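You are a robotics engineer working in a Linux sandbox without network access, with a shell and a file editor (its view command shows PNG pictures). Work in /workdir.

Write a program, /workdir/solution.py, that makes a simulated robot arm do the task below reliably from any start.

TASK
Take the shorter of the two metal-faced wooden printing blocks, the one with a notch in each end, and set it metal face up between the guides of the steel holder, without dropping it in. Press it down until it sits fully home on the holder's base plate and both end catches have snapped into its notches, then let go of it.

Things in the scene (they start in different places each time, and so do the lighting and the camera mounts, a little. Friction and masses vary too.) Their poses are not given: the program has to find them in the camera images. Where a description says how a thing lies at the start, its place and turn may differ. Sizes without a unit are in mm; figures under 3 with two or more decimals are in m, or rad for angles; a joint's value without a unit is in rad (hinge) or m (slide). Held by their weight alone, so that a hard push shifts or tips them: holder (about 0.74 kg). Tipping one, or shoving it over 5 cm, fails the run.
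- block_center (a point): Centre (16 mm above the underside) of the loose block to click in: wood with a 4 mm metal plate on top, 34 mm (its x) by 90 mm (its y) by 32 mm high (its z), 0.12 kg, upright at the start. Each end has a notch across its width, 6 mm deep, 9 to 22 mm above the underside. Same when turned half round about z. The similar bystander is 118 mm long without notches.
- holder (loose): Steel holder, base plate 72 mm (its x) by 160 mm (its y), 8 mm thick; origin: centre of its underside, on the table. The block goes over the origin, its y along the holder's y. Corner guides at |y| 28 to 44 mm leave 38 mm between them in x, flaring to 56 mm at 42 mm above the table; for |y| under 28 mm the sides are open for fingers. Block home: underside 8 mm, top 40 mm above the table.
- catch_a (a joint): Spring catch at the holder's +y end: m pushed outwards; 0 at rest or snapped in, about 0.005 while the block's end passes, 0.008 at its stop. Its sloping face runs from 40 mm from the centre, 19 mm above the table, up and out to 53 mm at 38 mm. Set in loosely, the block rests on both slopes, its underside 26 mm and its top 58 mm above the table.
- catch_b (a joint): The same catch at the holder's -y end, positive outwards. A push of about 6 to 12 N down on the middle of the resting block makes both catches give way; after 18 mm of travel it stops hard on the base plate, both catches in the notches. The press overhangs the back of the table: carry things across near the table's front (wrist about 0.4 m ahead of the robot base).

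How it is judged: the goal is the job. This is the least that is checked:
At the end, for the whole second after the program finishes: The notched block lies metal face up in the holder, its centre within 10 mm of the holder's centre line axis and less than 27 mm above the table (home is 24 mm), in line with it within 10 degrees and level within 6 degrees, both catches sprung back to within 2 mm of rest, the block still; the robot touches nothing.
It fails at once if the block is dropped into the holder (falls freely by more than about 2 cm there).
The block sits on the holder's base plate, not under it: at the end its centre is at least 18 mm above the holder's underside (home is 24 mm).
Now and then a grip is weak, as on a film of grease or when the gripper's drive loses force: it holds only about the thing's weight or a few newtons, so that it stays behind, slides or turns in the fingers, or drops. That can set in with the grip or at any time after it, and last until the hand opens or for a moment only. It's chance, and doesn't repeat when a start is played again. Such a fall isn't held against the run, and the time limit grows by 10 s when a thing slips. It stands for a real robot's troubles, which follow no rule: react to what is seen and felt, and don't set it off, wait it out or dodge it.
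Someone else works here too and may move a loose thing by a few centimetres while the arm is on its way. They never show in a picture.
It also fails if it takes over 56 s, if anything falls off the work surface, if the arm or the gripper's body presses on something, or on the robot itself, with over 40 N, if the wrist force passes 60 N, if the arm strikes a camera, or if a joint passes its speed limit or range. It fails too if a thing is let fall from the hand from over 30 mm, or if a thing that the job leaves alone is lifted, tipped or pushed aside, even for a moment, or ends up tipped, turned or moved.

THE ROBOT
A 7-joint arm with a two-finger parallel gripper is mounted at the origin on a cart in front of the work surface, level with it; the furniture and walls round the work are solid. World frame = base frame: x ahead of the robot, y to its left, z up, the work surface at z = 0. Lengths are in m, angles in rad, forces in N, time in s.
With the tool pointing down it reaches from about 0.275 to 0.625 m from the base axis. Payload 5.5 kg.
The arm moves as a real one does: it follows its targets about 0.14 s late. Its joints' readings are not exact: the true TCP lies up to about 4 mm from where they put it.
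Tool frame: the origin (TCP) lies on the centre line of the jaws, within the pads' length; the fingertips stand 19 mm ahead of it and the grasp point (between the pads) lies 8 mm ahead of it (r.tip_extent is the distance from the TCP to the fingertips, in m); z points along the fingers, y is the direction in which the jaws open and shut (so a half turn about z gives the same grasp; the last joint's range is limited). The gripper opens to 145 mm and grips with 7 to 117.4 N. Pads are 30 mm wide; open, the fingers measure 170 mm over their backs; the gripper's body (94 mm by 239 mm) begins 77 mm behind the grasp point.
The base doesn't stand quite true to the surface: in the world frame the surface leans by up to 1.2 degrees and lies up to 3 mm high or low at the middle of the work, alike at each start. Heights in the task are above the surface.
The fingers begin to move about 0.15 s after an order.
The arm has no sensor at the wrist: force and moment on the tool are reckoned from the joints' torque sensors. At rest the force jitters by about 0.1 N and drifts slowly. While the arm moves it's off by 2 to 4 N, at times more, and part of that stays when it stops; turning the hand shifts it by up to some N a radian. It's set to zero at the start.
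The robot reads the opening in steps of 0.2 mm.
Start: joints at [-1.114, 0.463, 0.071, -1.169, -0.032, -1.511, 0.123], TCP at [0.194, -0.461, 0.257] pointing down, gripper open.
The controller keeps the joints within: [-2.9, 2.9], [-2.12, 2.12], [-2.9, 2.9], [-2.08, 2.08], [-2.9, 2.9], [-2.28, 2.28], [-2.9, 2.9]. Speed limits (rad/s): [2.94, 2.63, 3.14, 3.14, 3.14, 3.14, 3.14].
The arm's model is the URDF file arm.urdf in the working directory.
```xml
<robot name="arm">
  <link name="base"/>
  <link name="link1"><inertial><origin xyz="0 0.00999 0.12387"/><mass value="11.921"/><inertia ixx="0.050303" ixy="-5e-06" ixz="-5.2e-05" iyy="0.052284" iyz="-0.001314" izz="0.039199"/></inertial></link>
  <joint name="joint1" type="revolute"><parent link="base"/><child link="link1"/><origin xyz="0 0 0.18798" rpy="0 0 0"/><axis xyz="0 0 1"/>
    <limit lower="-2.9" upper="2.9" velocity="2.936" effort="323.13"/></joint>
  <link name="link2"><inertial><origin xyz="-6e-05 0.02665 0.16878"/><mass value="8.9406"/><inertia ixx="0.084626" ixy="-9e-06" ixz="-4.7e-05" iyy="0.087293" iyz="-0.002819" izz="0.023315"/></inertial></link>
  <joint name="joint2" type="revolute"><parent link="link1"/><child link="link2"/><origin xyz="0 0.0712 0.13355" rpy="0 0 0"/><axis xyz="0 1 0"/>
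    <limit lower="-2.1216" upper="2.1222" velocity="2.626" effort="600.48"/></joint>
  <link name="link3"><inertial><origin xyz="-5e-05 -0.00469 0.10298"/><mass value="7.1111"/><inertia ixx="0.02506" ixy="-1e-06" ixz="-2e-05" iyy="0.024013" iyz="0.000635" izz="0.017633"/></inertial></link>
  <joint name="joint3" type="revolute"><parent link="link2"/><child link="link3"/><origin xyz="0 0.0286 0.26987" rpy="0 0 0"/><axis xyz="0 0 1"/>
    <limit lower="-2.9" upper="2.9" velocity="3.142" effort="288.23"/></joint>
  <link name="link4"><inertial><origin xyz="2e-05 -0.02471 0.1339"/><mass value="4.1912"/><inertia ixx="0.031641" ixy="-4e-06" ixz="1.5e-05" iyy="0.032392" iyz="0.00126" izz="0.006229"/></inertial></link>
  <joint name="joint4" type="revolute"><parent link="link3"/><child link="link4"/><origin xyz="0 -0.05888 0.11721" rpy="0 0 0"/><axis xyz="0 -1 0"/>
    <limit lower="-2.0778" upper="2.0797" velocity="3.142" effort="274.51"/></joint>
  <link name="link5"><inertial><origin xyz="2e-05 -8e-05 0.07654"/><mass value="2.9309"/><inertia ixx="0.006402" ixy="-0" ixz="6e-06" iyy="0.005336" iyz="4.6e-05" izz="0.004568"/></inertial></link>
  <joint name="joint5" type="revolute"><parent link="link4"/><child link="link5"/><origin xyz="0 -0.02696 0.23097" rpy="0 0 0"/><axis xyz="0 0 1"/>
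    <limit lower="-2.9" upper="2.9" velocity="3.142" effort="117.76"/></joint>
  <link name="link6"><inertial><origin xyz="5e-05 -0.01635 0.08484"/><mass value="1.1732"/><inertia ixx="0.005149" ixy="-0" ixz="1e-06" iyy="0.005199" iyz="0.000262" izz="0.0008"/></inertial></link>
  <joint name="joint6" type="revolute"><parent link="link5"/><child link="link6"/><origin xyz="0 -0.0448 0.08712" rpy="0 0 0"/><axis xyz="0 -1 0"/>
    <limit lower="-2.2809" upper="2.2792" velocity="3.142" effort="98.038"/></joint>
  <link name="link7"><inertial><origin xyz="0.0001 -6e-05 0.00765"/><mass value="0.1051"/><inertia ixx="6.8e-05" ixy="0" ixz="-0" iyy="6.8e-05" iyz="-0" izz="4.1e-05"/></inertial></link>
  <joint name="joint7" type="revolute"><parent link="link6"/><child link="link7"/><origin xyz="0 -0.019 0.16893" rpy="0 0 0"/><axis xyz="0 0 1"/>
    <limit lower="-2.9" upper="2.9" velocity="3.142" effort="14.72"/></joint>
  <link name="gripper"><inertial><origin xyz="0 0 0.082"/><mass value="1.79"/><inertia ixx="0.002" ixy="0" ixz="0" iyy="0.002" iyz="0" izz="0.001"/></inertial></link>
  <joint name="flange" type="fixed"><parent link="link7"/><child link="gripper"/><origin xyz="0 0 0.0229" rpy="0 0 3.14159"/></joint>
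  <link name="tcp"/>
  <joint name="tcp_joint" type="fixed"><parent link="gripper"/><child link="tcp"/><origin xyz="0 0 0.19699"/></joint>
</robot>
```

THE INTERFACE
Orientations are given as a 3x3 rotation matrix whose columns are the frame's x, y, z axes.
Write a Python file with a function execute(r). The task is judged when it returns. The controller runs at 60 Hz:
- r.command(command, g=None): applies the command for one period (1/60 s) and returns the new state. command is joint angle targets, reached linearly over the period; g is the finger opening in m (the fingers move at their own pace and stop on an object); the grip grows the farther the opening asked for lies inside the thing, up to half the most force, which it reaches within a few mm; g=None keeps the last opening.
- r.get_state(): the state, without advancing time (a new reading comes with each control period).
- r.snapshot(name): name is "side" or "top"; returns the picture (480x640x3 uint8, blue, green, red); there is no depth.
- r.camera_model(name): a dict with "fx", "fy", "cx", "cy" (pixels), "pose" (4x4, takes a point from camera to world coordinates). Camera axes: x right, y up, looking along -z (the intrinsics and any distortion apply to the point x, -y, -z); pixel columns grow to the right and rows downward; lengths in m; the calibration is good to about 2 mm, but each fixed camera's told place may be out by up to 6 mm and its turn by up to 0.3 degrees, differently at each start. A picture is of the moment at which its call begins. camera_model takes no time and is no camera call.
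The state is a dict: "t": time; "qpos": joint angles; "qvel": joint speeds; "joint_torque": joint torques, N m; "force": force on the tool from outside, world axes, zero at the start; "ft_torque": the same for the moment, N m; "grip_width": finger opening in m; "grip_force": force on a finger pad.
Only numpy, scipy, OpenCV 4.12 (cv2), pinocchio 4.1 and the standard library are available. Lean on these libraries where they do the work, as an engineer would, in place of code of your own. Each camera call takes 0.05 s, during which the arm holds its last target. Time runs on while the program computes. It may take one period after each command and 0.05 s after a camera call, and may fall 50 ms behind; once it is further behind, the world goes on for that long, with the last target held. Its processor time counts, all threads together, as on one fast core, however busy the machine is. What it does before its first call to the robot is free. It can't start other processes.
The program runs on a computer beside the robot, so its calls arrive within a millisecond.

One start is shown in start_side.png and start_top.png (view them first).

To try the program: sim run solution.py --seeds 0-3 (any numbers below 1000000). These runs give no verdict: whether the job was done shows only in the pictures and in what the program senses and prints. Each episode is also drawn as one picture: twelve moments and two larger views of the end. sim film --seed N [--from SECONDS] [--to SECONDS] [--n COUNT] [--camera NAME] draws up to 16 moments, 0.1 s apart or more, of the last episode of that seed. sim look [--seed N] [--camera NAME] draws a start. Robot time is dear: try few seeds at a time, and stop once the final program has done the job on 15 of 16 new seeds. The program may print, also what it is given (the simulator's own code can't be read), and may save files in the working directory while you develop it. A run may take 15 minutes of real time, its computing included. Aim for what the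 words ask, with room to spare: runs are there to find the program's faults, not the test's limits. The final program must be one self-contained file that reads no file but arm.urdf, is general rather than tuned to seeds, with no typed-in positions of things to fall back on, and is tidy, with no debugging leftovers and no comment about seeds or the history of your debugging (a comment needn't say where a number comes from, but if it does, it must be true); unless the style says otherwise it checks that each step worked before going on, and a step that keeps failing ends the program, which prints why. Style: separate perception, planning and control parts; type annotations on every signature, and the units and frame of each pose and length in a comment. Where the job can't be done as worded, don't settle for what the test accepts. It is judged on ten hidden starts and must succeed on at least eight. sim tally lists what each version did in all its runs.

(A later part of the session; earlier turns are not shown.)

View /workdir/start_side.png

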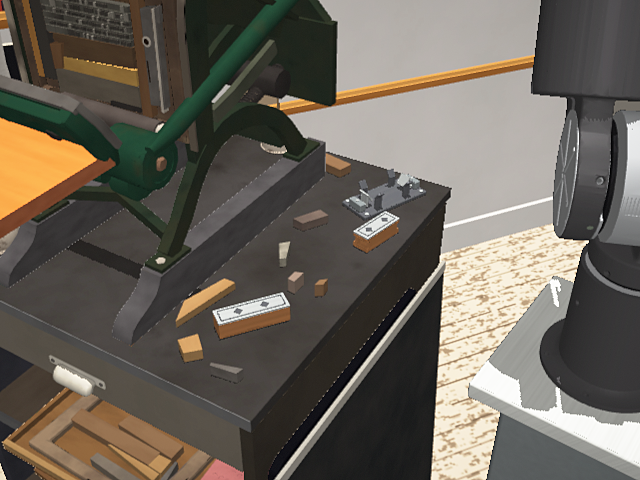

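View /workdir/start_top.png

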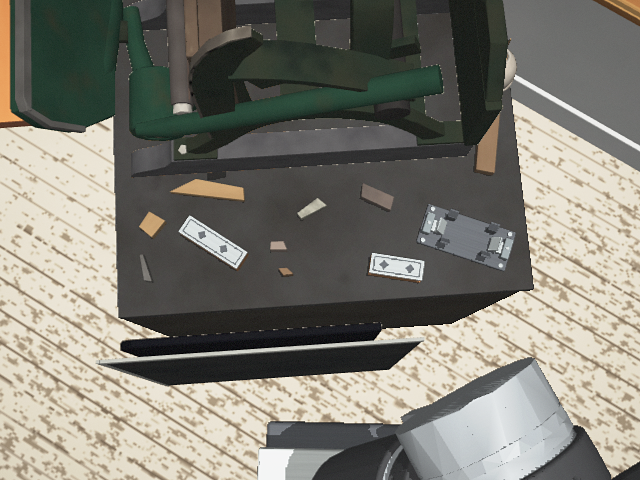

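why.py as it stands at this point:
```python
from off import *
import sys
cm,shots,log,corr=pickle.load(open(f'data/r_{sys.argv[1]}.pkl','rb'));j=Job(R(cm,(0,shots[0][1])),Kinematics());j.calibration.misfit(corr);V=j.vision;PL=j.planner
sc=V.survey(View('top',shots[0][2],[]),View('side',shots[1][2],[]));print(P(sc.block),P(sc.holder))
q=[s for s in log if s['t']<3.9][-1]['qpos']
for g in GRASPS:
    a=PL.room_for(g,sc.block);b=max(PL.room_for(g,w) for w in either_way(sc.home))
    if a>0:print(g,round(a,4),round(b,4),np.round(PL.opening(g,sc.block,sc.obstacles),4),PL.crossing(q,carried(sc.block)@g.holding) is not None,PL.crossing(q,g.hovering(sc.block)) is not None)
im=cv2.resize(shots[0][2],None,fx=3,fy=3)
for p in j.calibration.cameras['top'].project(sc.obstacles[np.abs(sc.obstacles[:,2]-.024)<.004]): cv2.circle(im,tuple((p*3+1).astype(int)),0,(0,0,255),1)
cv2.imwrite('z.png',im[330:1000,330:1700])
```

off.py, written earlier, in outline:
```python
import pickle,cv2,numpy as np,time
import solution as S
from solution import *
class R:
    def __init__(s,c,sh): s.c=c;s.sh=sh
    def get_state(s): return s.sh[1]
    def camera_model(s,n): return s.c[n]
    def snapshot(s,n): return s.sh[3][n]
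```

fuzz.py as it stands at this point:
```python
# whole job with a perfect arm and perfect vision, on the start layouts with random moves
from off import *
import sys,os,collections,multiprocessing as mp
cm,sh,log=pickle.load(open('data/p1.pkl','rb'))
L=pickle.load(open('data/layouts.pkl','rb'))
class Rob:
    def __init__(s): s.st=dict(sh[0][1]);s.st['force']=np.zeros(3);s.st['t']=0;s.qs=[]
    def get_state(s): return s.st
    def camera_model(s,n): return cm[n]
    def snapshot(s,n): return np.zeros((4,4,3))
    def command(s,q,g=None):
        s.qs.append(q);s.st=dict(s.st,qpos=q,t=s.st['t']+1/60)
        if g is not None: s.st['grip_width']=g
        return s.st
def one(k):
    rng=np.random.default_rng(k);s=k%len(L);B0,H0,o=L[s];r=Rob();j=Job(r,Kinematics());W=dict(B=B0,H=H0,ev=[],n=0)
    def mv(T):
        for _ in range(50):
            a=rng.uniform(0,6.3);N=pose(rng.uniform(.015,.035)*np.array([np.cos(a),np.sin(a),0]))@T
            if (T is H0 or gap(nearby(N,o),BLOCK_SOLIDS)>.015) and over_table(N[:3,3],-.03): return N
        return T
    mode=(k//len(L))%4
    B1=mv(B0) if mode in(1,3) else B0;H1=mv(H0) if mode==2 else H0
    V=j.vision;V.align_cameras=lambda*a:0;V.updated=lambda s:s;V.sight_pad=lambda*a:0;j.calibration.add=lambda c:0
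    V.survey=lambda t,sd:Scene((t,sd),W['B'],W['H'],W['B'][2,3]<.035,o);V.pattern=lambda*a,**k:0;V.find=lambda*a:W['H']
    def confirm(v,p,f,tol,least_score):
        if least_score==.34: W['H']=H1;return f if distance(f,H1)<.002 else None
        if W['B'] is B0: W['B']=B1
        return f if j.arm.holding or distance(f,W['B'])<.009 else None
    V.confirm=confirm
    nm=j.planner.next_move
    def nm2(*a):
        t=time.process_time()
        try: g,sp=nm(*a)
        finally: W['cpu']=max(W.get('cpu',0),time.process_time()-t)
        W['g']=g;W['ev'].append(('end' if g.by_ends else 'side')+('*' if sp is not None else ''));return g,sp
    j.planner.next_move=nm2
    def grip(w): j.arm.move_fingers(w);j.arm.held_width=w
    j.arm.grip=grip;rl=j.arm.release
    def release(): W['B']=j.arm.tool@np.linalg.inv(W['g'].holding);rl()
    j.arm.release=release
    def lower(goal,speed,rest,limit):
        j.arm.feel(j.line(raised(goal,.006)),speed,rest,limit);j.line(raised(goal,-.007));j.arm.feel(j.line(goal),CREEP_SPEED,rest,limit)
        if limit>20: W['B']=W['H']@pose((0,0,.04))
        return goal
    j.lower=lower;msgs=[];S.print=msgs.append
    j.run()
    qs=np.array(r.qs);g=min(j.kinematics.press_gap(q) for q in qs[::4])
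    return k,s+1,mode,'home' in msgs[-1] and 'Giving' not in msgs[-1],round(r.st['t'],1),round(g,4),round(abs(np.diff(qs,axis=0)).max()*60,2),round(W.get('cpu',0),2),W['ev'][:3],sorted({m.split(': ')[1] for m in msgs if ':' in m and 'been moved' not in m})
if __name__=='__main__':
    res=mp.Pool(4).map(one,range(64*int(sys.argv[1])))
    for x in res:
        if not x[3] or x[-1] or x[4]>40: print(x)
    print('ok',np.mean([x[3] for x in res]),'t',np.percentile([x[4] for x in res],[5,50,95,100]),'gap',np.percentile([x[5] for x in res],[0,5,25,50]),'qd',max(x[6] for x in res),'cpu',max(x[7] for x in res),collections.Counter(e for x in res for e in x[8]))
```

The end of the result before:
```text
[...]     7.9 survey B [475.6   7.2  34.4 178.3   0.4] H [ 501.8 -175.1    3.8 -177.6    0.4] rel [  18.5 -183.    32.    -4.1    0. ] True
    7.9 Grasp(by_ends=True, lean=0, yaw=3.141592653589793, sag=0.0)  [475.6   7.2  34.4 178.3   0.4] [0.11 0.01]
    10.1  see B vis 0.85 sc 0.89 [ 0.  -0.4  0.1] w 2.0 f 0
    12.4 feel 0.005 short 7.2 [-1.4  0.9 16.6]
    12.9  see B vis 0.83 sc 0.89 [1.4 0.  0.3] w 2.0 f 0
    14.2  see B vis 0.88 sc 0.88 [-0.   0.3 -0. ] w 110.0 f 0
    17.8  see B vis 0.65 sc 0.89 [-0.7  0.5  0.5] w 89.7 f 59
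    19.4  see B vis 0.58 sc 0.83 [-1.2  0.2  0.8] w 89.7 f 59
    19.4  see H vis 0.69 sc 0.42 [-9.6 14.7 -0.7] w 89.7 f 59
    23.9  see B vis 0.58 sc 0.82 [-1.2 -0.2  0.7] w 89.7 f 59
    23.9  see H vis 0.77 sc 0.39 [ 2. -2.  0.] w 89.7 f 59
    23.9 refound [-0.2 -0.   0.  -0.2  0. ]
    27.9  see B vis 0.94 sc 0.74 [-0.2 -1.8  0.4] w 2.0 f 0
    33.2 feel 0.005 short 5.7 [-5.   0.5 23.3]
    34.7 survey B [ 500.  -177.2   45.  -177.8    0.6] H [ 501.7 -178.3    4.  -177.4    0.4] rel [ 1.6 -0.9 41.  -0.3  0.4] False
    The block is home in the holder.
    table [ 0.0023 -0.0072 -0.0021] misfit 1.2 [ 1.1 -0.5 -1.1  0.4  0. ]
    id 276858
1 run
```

```bash
cd /workdir && md5sum solution.py && sim run solution.py --seeds 500-503 | grep -v drawn
```

```text
4bf0aeb5aa6fa77dc8f43a476f1cae11  solution.py
seed 500: ran (28.22 s, 1.37 s of it while the program computed)
  peaks (forces smoothed over 0.04 s; joint_speed as a share of its limit): {'wrist_N': 22.83, 'joint_speed': 0.51}; upsets: ['block was moved 22 mm at 1.9 s']
  printed:
    Setback at 5.2 s: the block has been moved.
    The block is home in the holder.
seed 501: ran (43.13 s, 1.69 s of it while the program computed)
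  peaks (forces smoothed over 0.04 s; joint_speed as a share of its limit): {'wrist_N': 38.04, 'joint_speed': 0.51}
  printed:
    The block is home in the holder.
seed 502: ran (31.41 s, 1.38 s of it while the program computed)
  peaks (forces smoothed over 0.04 s; joint_speed as a share of its limit): {'wrist_N': 24.81, 'joint_speed': 0.51}; upsets: ['block was moved 20 mm at 3.4 s']
  printed:
    Setback at 6.0 s: the block has been moved.
    The block is home in the holder.
seed 503: ran (23.32 s, 1.02 s of it while the program computed)
  peaks (forces smoothed over 0.04 s; joint_speed as a share of its limit): {'wrist_N': 23.22, 'joint_speed': 0.51}
  printed:
    The block is home in the holder.
4 run
```

```bash
cd /workdir && sim run solution.py --seeds 504-507 | grep -v drawn
```

```bash
cd /workdir && cp $(ls -t pics/film_*_501.png | head -1) z2.png
```

View /workdir/z2.png

```text
seed 504: ran (48.91 s, 2.08 s of it while the program computed)
  peaks (forces smoothed over 0.04 s; joint_speed as a share of its limit): {'wrist_N': 25.28, 'joint_speed': 0.51}
  printed:
    Setback at 25.2 s: the block has been moved.
    The block is home in the holder.
seed 505: ran (29.42 s, 1.47 s of it while the program computed)
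  peaks (forces smoothed over 0.04 s; joint_speed as a share of its limit): {'wrist_N': 22.81, 'joint_speed': 0.51}
  printed:
    The block is home in the holder.
seed 506: ran (32.39 s, 1.61 s of it while the program computed)
  peaks (forces smoothed over 0.04 s; joint_speed as a share of its limit): {'wrist_N': 20.13, 'joint_speed': 0.51}; upsets: ['block was moved 34 mm at 3.9 s']
  printed:
    Setback at 6.3 s: the block has been moved.
    The block is home in the holder.
seed 507: ran (26.07 s, 1.26 s of it while the program computed)
  peaks (forces smoothed over 0.04 s; joint_speed as a share of its limit): {'wrist_N': 24.29, 'joint_speed': 0.51}
  printed:
    The block is home in the holder.
4 run
```

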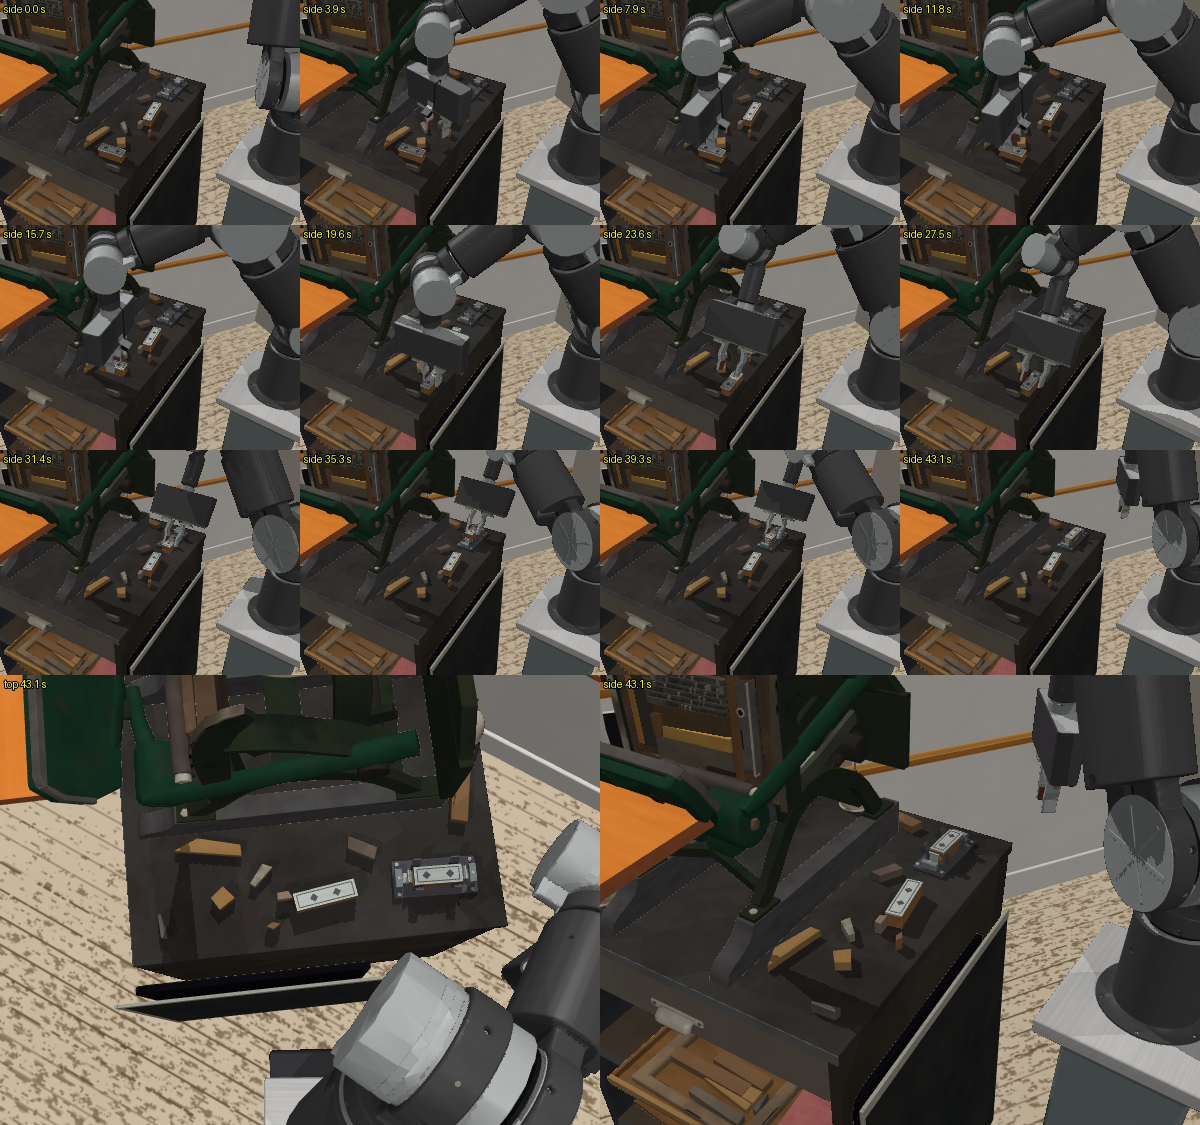

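```bash
cd /workdir && sim film --seed 504 --from 14 --to 29 --n 16 && cp $(ls -t pics/part* | head -1) z2.png; sim run solution.py --seeds 508-511 | grep -v drawn
```

View /workdir/z2.png

```text
picture: /workdir/pics/part_7_504.png
seed 508: ran (35.03 s, 1.34 s of it while the program computed)
  peaks (forces smoothed over 0.04 s; joint_speed as a share of its limit): {'wrist_N': 25.74, 'joint_speed': 0.51}; upsets: ['block was moved 34 mm at 3.6 s']
  printed:
    Setback at 6.7 s: the block has been moved.
    The block is home in the holder.
seed 509: ran (8.38 s, 1.83 s of it while the program computed)
  peaks (forces smoothed over 0.04 s; joint_speed as a share of its limit): {'wrist_N': 3.88, 'joint_speed': 0.5}
  printed:
    Setback at 3.8 s: no grasp leaves room for the hand at both the block and the holder.
    Setback at 5.9 s: no grasp leaves room for the hand at both the block and the holder.
    Setback at 5.9 s: no grasp leaves room for the hand at both the block and the holder.
    Giving up, since 3 times no grasp leaves room for the hand at both the block and the holder.
seed 510: ran (25.52 s, 1.17 s of it while the program computed)
  peaks (forces smoothed over 0.04 s; joint_speed as a share of its limit): {'wrist_N': 21.07, 'joint_speed': 0.51}
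  printed:
    The block is home in the holder.
seed 511: ran (28.61 s, 1.18 s of it while the program computed)
  peaks (forces smoothed over 0.04 s; joint_speed as a share of its limit): {'wrist_N': 24.88, 'joint_speed': 0.51}
  printed:
    The block is home in the holder.
4 run
```

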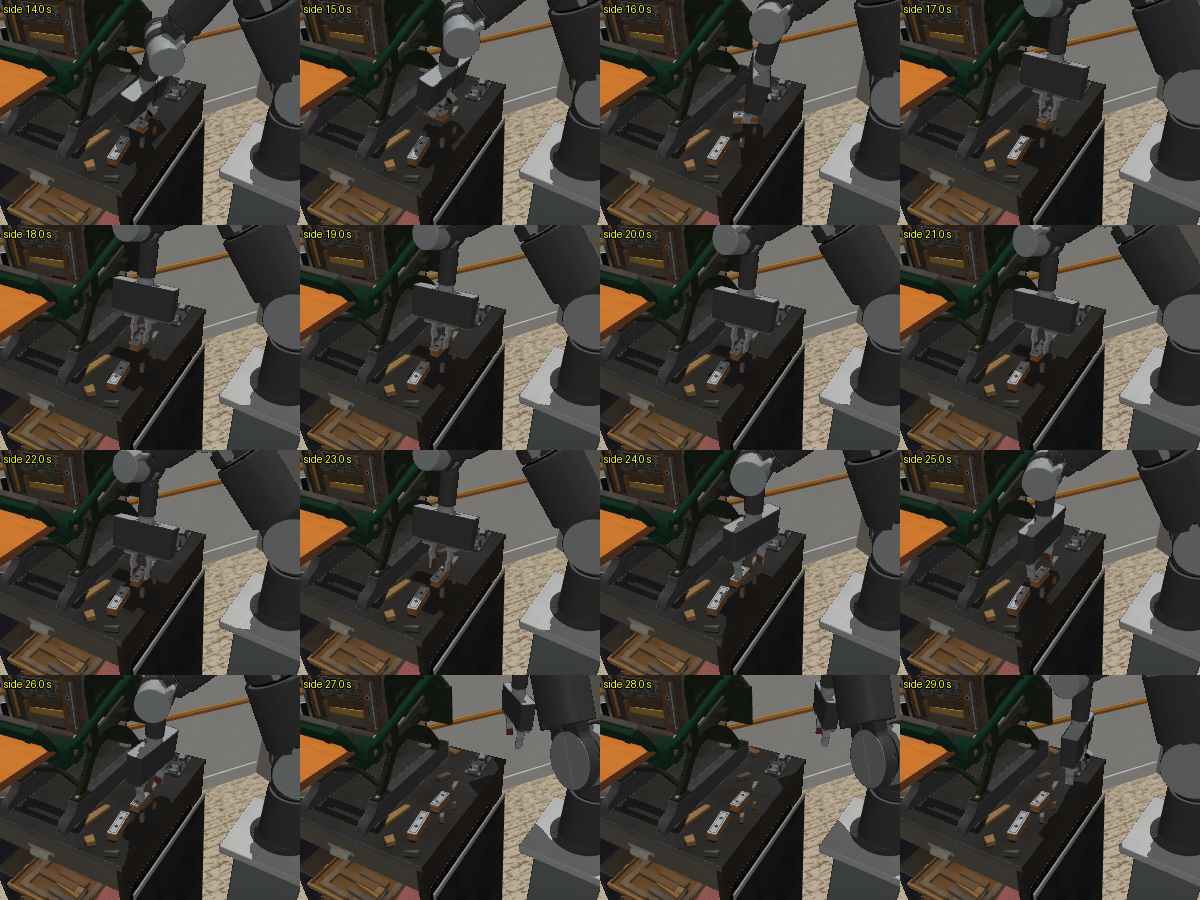

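```bash
cd /workdir && ./go 509 | tee o.txt; python3 why.py $(awk '/ id /{print $2}' o.txt)
```

View /workdir/z.png

```text
seed 509: ran (8.62 s, 2.08 s of it while the program computed)
  peaks (forces smoothed over 0.04 s; joint_speed as a share of its limit): {'wrist_N': 3.88, 'joint_speed': 0.5}
  printed:
    0.0 survey B [542.7 104.3  31.1 169.7   0.8] H [ 450.8  -46.4    1.  -173.7    0.8] rel [-107.5 -139.5   32.   -16.6    0. ] True
    Setback at 4.0 s: no grasp leaves room for the hand at both the block and the holder.
    6.1 survey B [546.7  99.4  33.6 -10.4   0.9] H [455.2 -51.3   4.    6.3   0.9] rel [107.1 139.6  32.  -16.7   0. ] True
    Setback at 6.1 s: no grasp leaves room for the hand at both the block and the holder.
    6.1 survey B [546.7  99.4  33.6 -10.4   0.9] H [455.2 -51.3   4.    6.3   0.9] rel [107.  139.6  32.  -16.7   0. ] True
    Setback at 6.1 s: no grasp leaves room for the hand at both the block and the holder.
    Giving up, since 3 times no grasp leaves room for the hand at both the block and the holder.
    table [ 0.0028 -0.0084  0.0124] misfit 1.0 [ 1.4  0.3 -0.4 -0.3  0.1]
    id 268614
seed 509 drawn, picture: /workdir/pics/film_77_509.png
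1 run
[  0.5467   0.0994   0.0336 -10.3941   0.8594] [ 0.4553 -0.0513  0.004   6.2558  0.8594]
Grasp(by_ends=True, lean=-0.36, yaw=3.141592653589793, sag=0.0) 0.0331 0.0 [0.11 0.01] True True
Grasp(by_ends=True, lean=-0.3, yaw=3.141592653589793, sag=0.0) 0.0276 0.0 [0.11 0.01] True True
Grasp(by_ends=True, lean=-0.24, yaw=3.141592653589793, sag=0.0) 0.0208 0.0 [0.11 0.01] True True
Grasp(by_ends=True, lean=-0.12, yaw=3.141592653589793, sag=0.0) 0.0063 0.0405 [0.11 0.01] True False
Grasp(by_ends=True, lean=0.12, yaw=0.0, sag=0.0) 0.0063 1.0 [0.11 0.01] True False
Grasp(by_ends=True, lean=0.24, yaw=0.0, sag=0.0) 0.0208 0.0 [0.11 0.01] True True
Grasp(by_ends=True, lean=0.3, yaw=0.0, sag=0.0) 0.0276 0.0 [0.11 0.01] True True
Grasp(by_ends=True, lean=0.36, yaw=0.0, sag=0.0) 0.0331 0.0 [0.11 0.01] True True
```

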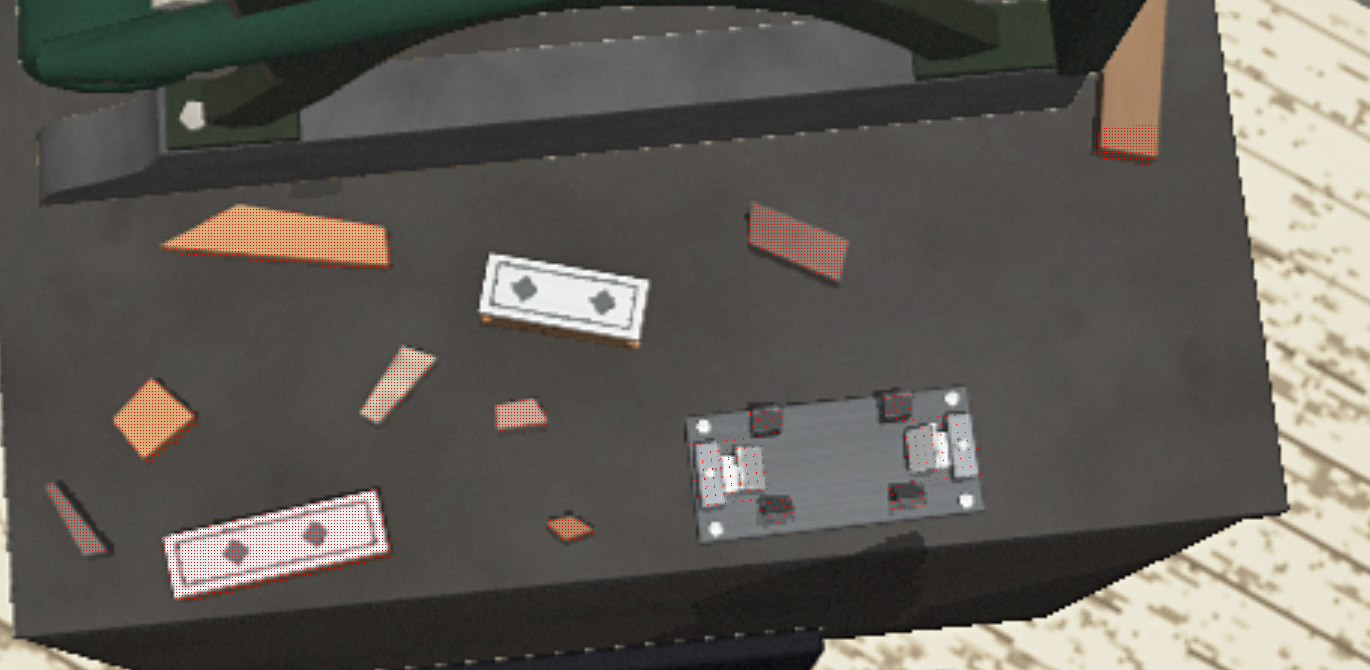

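```bash
cd /workdir && grep -l "layouts.pkl" *.py; for f in $(grep -l "dump.*layouts" *.py); do echo "## $f"; cat $f; done; ls pics | grep -i look | head -5; ls pics | grep -ic look; ls; time sim look --seed 600 --camera top
```

```text
cov.py
f36.py
fuzz.py
off2.py
so.py
## off2.py
# start pictures, registered to one camera: detection, clutter map, grasp planning
from off import *
from geo import d
import sys
c,ref=d['top']
def G(im):
    x=np.log(im.astype('f4').mean(2)+8);return cv2.GaussianBlur(x,(0,0),1)-cv2.GaussianBlur(x,(0,0),3)
pts=[(541,270),(122,317),(488,150),(378,183),(220,184),(130,168)]
cm,sh,log=pickle.load(open('data/p1.pkl','rb'));L=[];cv2.setNumThreads(1)
for s in range(1,65):
    im=cv2.imread(f'pics/look_{s if s<9 else s+1}.png');a,b=G(ref),G(im);Q=[]
    for x,y in pts:
        m=cv2.matchTemplate(b[y-50:y+50,x-50:x+50],a[y-18:y+18,x-18:x+18],cv2.TM_CCOEFF_NORMED);l=cv2.minMaxLoc(m)[3];Q.append((x+l[0]-32,y+l[1]-32))
    A,inl=cv2.estimateAffinePartial2D(np.float32(Q),np.float32(pts),ransacReprojThreshold=3)
    w=cv2.warpAffine(im,A,(640,480),flags=cv2.INTER_CUBIC)
    j=Job(R(cm,sh[0]),Kinematics());v=View('top',w,[]);V=j.vision
    j.calibration.table=pose((0,0,0))
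    B=V.find(v,BLOCK,.032);H=V.find(v,HOLDER,0);o=V.obstacles(v,B,H);k=pose((.003,-.003,0));L.append((k@B,k@H,apply(k,o)));print(s,'%.2f %.2f'%(V.fit([v],BLOCK,B)[1],V.fit([v],HOLDER,H)[1]),end=' | ')
pickle.dump(L,open('data/layouts.pkl','wb'))
look_1.png
look_10.png
look_11.png
look_12.png
look_13.png
65
arm.urdf
cov.py
crop.py
data
dbg.py
dev.py
devA.py
devB.py
devC.py
f36.py
fin.py
fuzz.py
g3.py
g4.py
geo.py
geo2.py
go
hm.py
hv.py
hv2.py
inj.py
inj2.py
inj3.py
l.txt
m.png
m.py
m2.png
mg.py
o.txt
off.py
off2.py
off3.py
p0.py
p1.py
perc.py
pics
poke.py
probe.pkl
probe.py
probe2.py
shots.py
side.png
sl.py
so.py
solution.py
start_side.png
start_top.png
stats.py
top.png
tr.py
v.py
v1.py
v19.py
why.py
why2.py
z.png
z2.png
picture: /workdir/pics/look_66.png

real	0m2.660s
user	0m0.037s
sys	0m0.009s
```

```bash
cd /workdir && mkdir -p looks && for s in $(seq 601 760); do f=$(sim look --seed $s --camera top | awk '{print $2}'); cp $f looks/$s.png; done; sed -e "s#range(1,65)#range(601,761)#; s#im=cv2.imread(f'pics/look_{s if s<9 else s+1}.png')#im=cv2.imread(f'looks/{s}.png')#; s#data/layouts.pkl#data/layouts2.pkl#" off2.py > off4.py; python3 - <<'E'
s=open('off4.py').read()
s=s.replace("    B=V.find(v,BLOCK,.032);H=V.find(v,HOLDER,0);o=","    try: B=V.find(v,BLOCK,.032);H=V.find(v,HOLDER,0)\n    except Setback as e: print('\\nFAIL',s,e);continue\n    o=")
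open('off4.py','w').write(s)
E
OMP_NUM_THREADS=1 python3 off4.py
```

```text
601 0.93 0.82 | 602 0.92 0.81 | 603 0.89 0.83 | 604 0.91 0.85 | 605 0.91 0.89 | 606 0.94 0.85 | 607 0.92 0.87 | 608 0.85 0.82 | 609 0.90 0.85 | 610 0.89 0.83 | 611 0.88 0.84 | 612 0.92 0.86 | 613 0.91 0.90 | 614 0.88 0.84 | 615 0.93 0.84 | 616 0.92 0.85 | 617 0.87 0.88 | 618 0.92 0.86 | 619 0.92 0.83 | 620 0.92 0.77 | 621 0.88 0.84 | 622 0.93 0.84 | 623 0.88 0.85 | 624 0.92 0.87 | 625 0.91 0.85 | 626 0.90 0.87 | 627 0.92 0.81 | 628 0.88 0.88 | 629 0.91 0.88 | 630 0.93 0.88 | 631 0.92 0.85 | 632 0.91 0.88 | 633 0.93 0.89 | 634 0.93 0.87 | 635 0.89 0.89 | 636 0.90 0.79 | 637 0.88 0.83 | 638 0.91 0.84 | 639 0.91 0.87 | 640 0.91 0.87 | 641 0.90 0.85 | 642 0.91 0.85 | 643 0.93 0.88 | 644 0.90 0.83 | 645 0.92 0.91 | 646 0.91 0.87 | 647 0.91 0.82 | 648 0.90 0.82 | 649 0.91 0.84 | 650 0.92 0.81 | 651 0.91 0.87 | 652 0.94 0.83 | 653 0.90 0.90 | 654 0.93 0.86 | 655 0.90 0.81 | 656 0.92 0.86 | 657 0.86 0.90 | 658 0.91 0.84 | 659 0.89 0.85 | 660 0.93 0.86 | 661 0.93 0.90 | 662 0.91 0.89 | 663 0.88 0.83 | 664 0.90 0.84 | 665 0.91 0.88 | 666 0.91 0.87 | 667 0.90 0.80 | 668 0.92 0.84 | 669 0.92 0.84 | 670 0.85 0.75 | 671 0.92 0.89 | 672 0.92 0.88 | 673 0.93 0.86 | 674 0.92 0.87 | 675 0.91 0.84 | 676 0.93 0.84 | 677 0.88 0.84 | 678 0.89 0.88 | 679 0.91 0.82 | 680 0.93 0.83 | 681 0.91 0.83 | 682 0.91 0.83 | 683 0.91 0.86 | 684 0.94 0.88 | 685 0.92 0.90 | 686 0.91 0.87 | 687 0.88 0.89 | 688 0.91 0.89 | 689 0.93 0.85 | 690 0.92 0.90 | 691 0.90 0.83 | 692 0.91 0.86 | 693 0.91 0.84 | 694 0.91 0.90 | 695 0.91 0.85 | 696 0.92 0.86 | 697 0.93 0.85 | 698 0.91 0.81 | 699 0.91 0.86 | 700 0.89 0.88 | 701 0.89 0.90 | 702 0.91 0.84 | 703 0.90 0.83 | 704 0.90 0.85 | 705 0.87 0.75 | 706 0.92 0.80 | 707 0.93 0.89 | 708 0.89 0.84 | 709 0.91 0.85 | 710 0.90 0.82 | 711 0.91 0.87 | 712 0.89 0.86 | 713 0.94 0.80 | 714 0.93 0.81 | 715 0.93 0.84 | 716 0.86 0.82 | 717 0.90 0.86 | 718 0.91 0.81 | 719 0.90 0.90 | 720 0.91 0.83 | 721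 0.91 0.85 | 722 0.88 0.86 | 723 0.92 0.85 | 724 0.84 0.84 | 725 0.92 0.78 | 726 0.93 0.88 | 727 0.92 0.87 | 728 0.92 0.89 | 729 0.90 0.78 | 730 0.90 0.86 | 
FAIL 731 the notched block is not to be seen face up
732 0.90 0.86 | 733 0.88 0.85 | 734 0.89 0.84 | 735 0.89 0.89 | 736 0.93 0.87 | 737 0.92 0.88 | 738 0.92 0.87 | 739 0.90 0.79 | 740 0.87 0.83 | 741 0.92 0.88 | 742 0.92 0.88 | 743 0.93 0.87 | 744 0.93 0.84 | 745 0.91 0.87 | 746 0.91 0.85 | 747 0.93 0.84 | 748 0.91 0.84 | 749 0.93 0.88 | 750 0.91 0.85 | 751 0.91 0.84 | 752 0.86 0.82 | 753 0.92 0.84 | 754 0.92 0.86 | 755 0.82 0.79 | 756 0.91 0.86 | 757 0.91 0.87 | 758 0.88 0.89 | 759 0.92 0.81 | 760 0.93 0.85 |
```

```bash
cd /workdir && sed -i "s#^L=pickle.load(open('data/layouts.pkl','rb'))#L=pickle.load(open('data/layouts.pkl','rb'))+pickle.load(open('data/layouts2.pkl','rb'))#; s#range(64\*int#range(len(L)*int#; s#or x\[4\]>40#or x[4]>47#" fuzz.py && python3 - <<'E'
import pickle,numpy as np
L=pickle.load(open('data/layouts2.pkl','rb'))
for k in(0,1): print(np.percentile([l[k][:2,3] for l in L],[0,2,10,50,90,98,100],axis=0).T.round(3))
E
time OMP_NUM_THREADS=1 python3 fuzz.py 2 | sed 's/np.float64//g' | cut -c1-170
```

View /workdir/looks/731.png

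```text
[[ 0.408  0.423  0.437  0.468  0.509  0.543  0.563]
 [-0.058 -0.03   0.009  0.153  0.3    0.339  0.356]]
[[ 0.464  0.467  0.479  0.507  0.541  0.559  0.562]
 [-0.201 -0.197 -0.192 -0.168 -0.131 -0.067 -0.052]]
(178, 179, 0, False, 5.0, (0.0263), (1.6), 4.68, [], ['no grasp leaves room for the hand at both the block and the holder.'])
(229, 7, 1, True, 47.6, (0.007), (1.6), 1.81, ['end', 'side*', 'end'], [])
(318, 96, 1, False, 7.0, (0.0122), (1.6), 2.92, ['side'], ['no grasp leaves room for the hand at both the block and the holder.'])
(328, 106, 1, False, 8.1, (0.0264), (1.6), 4.95, ['end'], ['no grasp leaves room for the hand at both the block and the holder.'])
(333, 111, 1, False, 8.2, (0.0265), (1.6), 4.42, ['end'], ['no grasp leaves room for the hand at both the block and the holder.'])
(358, 136, 1, True, 47.3, (0.0126), (1.6), 0.79, ['side*', 'side*', 'end'], [])
(362, 140, 1, False, 8.8, (0.0162), (1.6), 4.08, ['end'], ['no grasp leaves room for the hand at both the block and the holder.'])
(387, 165, 1, False, 7.8, (0.025), (1.6), 4.22, ['end'], ['no grasp leaves room for the hand at both the block and the holder.'])
(401, 179, 1, False, 5.0, (0.0263), (1.6), 5.12, [], ['no grasp leaves room for the hand at both the block and the holder.'])
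(410, 188, 1, False, 8.9, (0.019), (1.6), 2.71, ['end'], ['no grasp leaves room for the hand at both the block and the holder.'])
ok 0.9820627802690582 t [21.2   26.2   31.375 47.6  ] gap [0.007  0.0118 0.0188 0.0234] qd 1.6 cpu 5.12 Counter({'end': 337, 'side': 320, 'side*': 11})

real	1m29.636s
user	5m25.409s
sys	0m0.550s
```

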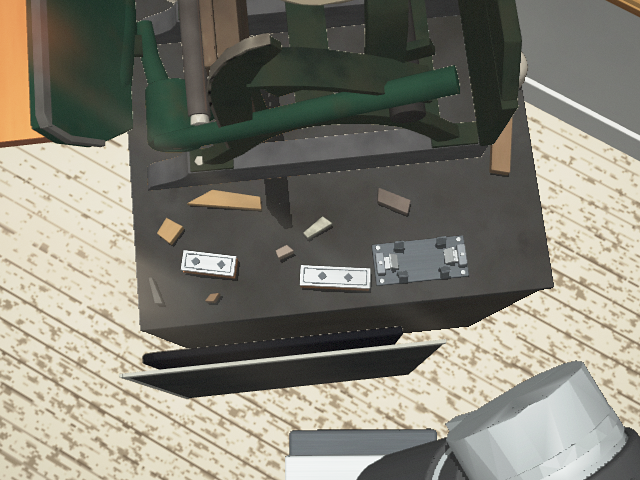

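```bash
cd /workdir && sed -e 's/range(601,761)/[731]/; s/^pickle.dump.*//; s/^    w=cv2.warp/    print(A,inl.T,Q);w=cv2.warp/' off4.py > off5.py && python3 off5.py; python3 - <<'E'
from off import *
cm,sh,log=pickle.load(open('data/p1.pkl','rb'));j=Job(R(cm,sh[0]),Kinematics());v=View('top',cv2.imread('looks/731.png'),[]);V=j.vision
B=V.find(v,BLOCK,.032);print(P(B),V.fit([v],BLOCK,B)[1])
E
cat > dead.py <<'E'
import fuzz
from fuzz import *
cases=[]
o=Planner.next_move
def nm(s,q,sc,t):
    try: return o(s,q,sc,t)
    except Setback: cases.append((q,sc.block,sc.holder,sc.obstacles));raise SystemExit
Planner.next_move=nm
for k in(178,318,328,333,362,387,410):
    try: one(k)
    except SystemExit: pass
cm,shots,log,corr=pickle.load(open('data/r_268614.pkl','rb'));j=Job(R(cm,(0,shots[0][1])),Kinematics());j.calibration.misfit(corr);V=j.vision;PL=j.planner
sc=V.survey(View('top',shots[-2][2],[]),View('side',shots[-1][2],[]));cases.append((log[-1]['qpos'],sc.block,sc.holder,sc.obstacles))
pickle.dump(cases,open('data/dead.pkl','wb'))
for q,B,H,ob in cases:
    print(P(B)[:4],P(H)[:4])
    for g in GRASPS:
        a=PL.room_for(g,B)
        if a>0.001 and g.yaw<3: print('    ',g.by_ends,g.lean,round(a,4),round(max(PL.room_for(g,w) for w in either_way(H@pose((0,0,.04)))),4),np.round(PL.opening(g,B,ob)[1],4),PL.crossing(q,carried(B)@g.holding) is not None,PL.crossing(q,g.hovering(B)) is not None)
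E
OMP_NUM_THREADS=1 python3 dead.py
```

```text
[[  1.025    0.006  -26.1094]
 [ -0.006    1.025  -20.9966]] [[1 1 1 1 0 1]] [(552, 287), (142, 331), (500, 170), (393, 201), (231, 200), (152, 185)]

FAIL 731 the notched block is not to be seen face up
[ 0.4718  0.0893  0.032  37.9712] [  0.4935  -0.1915   0.     -13.2571]
     False -0.38 0.0416 0.0476 0.0 True True
     False -0.28 0.0347 0.0369 0.0 True True
     False -0.14 0.0252 0.0267 0.0 True True
     False 0 0.0211 0.0131 0.0 True True
     False 0.14 0.0234 0.0267 0.0 True True
     True -0.12 0.0217 0.0 0.0 True True
     True 0 0.0307 0.0249 0.0 True True
     True 0.12 0.0495 0.0697 0.0 True True
     True 0.24 0.0703 1.0 0.0 True True
     True 0.3 0.0902 1.0 0.0 True True
[   0.5631    0.0661    0.032  -113.1259] [  0.4866  -0.0725   0.     178.2199]
     False 0.38 0.0034 0.0225 0.01 False False
[0.4803 0.2383 0.032  7.4272] [  0.5137  -0.1896   0.     166.7662]
     True 0 0.0461 0.0063 0.0 True True
     True 0.12 1.0 0.0515 0.0 True True
     True 0.24 1.0 0.0767 0.0 True True
     True 0.3 1.0 0.0842 0.0 True True
[   0.5686    0.1394    0.032  -152.4886] [  0.5101  -0.1581   0.     159.6607]
[ 0.5454  0.1706  0.032  46.8928] [ 0.4668 -0.1857  0.      5.6859]
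     True 0.36 0.0051 1.0 0.01 True False
[   0.5294    0.0961    0.032  -168.5532] [ 0.5137 -0.1651  0.     22.4337]
[   0.4751    0.3428    0.032  -152.0345] [  0.5309  -0.1651   0.     179.9302]
     False 0.48 0.0028 0.0062 0.01 False False
     False 0.56 0.0071 0.0109 0.01 True False
[  0.5467   0.0994   0.0336 -10.4102] [ 0.4552 -0.0513  0.004   6.2544]
     True 0.12 0.0063 1.0 0.01 True False
     True 0.24 0.0207 0.0 0.01 True True
     True 0.3 0.0276 0.0 0.01 True True
     True 0.36 0.0331 0.0 0.01 True True
Traceback (most recent call last):
  File "<stdin>", line 3, in <module>
  File "/workdir/solution.py", line 499, in find
    raise Setback(f"the {thing.name} is not to be seen face up")
solution.Setback: the notched block is not to be seen face up
```

```bash
cd /workdir && cat > d731.py <<'E'
from off import *
cm,sh,log=pickle.load(open('data/p1.pkl','rb'));j=Job(R(cm,sh[0]),Kinematics());v=View('top',cv2.imread('looks/731.png'),[]);V=j.vision
g=list(V.proposals(v,BLOCK,.032));print(len(g))
fa=V.pattern(v,BLOCK,V.upright(V.calibration.cameras['top'].frame,.032));sc=V.scores(v,fa,g,3)
for i in np.argsort(-sc)[:10]:
    f,s=V.fit([v],BLOCK,g[i]);print(round(sc[i],2),V.pixels(v,g[i],np.zeros(3)).round(),P(g[i])[3].round(),round(s,2),round(V.fit([v],BYSTANDER,f)[1],2))
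a=cv2.resize(cv2.imread('looks/731.png')[225:305,165:255],None,fx=7,fy=7,interpolation=cv2.INTER_NEAREST)
L=pickle.load(open('data/layouts2.pkl','rb'));B,H,o=L[178-64];k=np.linalg.inv(pose((.003,-.003,0)))
b=cv2.imread('looks/715.png');print('715',P(B))
b=cv2.resize(b[180:320,200:420],None,fx=4,fy=4)
c=np.zeros((560,560,3),'u1')
for p in nearby(B,o): cv2.circle(c,(int(280-p[1]*3000),int(280-p[0]*3000)),1,(0,0,255))
cv2.rectangle(c,(280-135,280-51),(280+135,280+51),(255,255,255))
cv2.imwrite('z.png',np.hstack([a,b,c]))
E
python3 d731.py
```

View /workdir/z.png

```text
120
0.54 [335. 276.] -5.0 0.73 0.77
0.53 [335. 276.] 175.0 0.73 0.77
0.19 [121. 212.] -89.0 0.35 0.35
0.17 [121. 212.] 91.0 0.35 0.33
0.1 [452. 256.] -56.0 0.07 0.06
0.1 [393. 210.] 158.0 0.1 0.1
0.1 [521. 170.] -161.0 0.09 0.08
0.09 [393. 210.] -22.0 0.11 0.1
0.09 [445. 259.] 92.0 0.13 0.11
0.09 [394. 263.] -42.0 0.06 0.03
715 [ 0.4718  0.0893  0.032  37.9712  0.    ]
```

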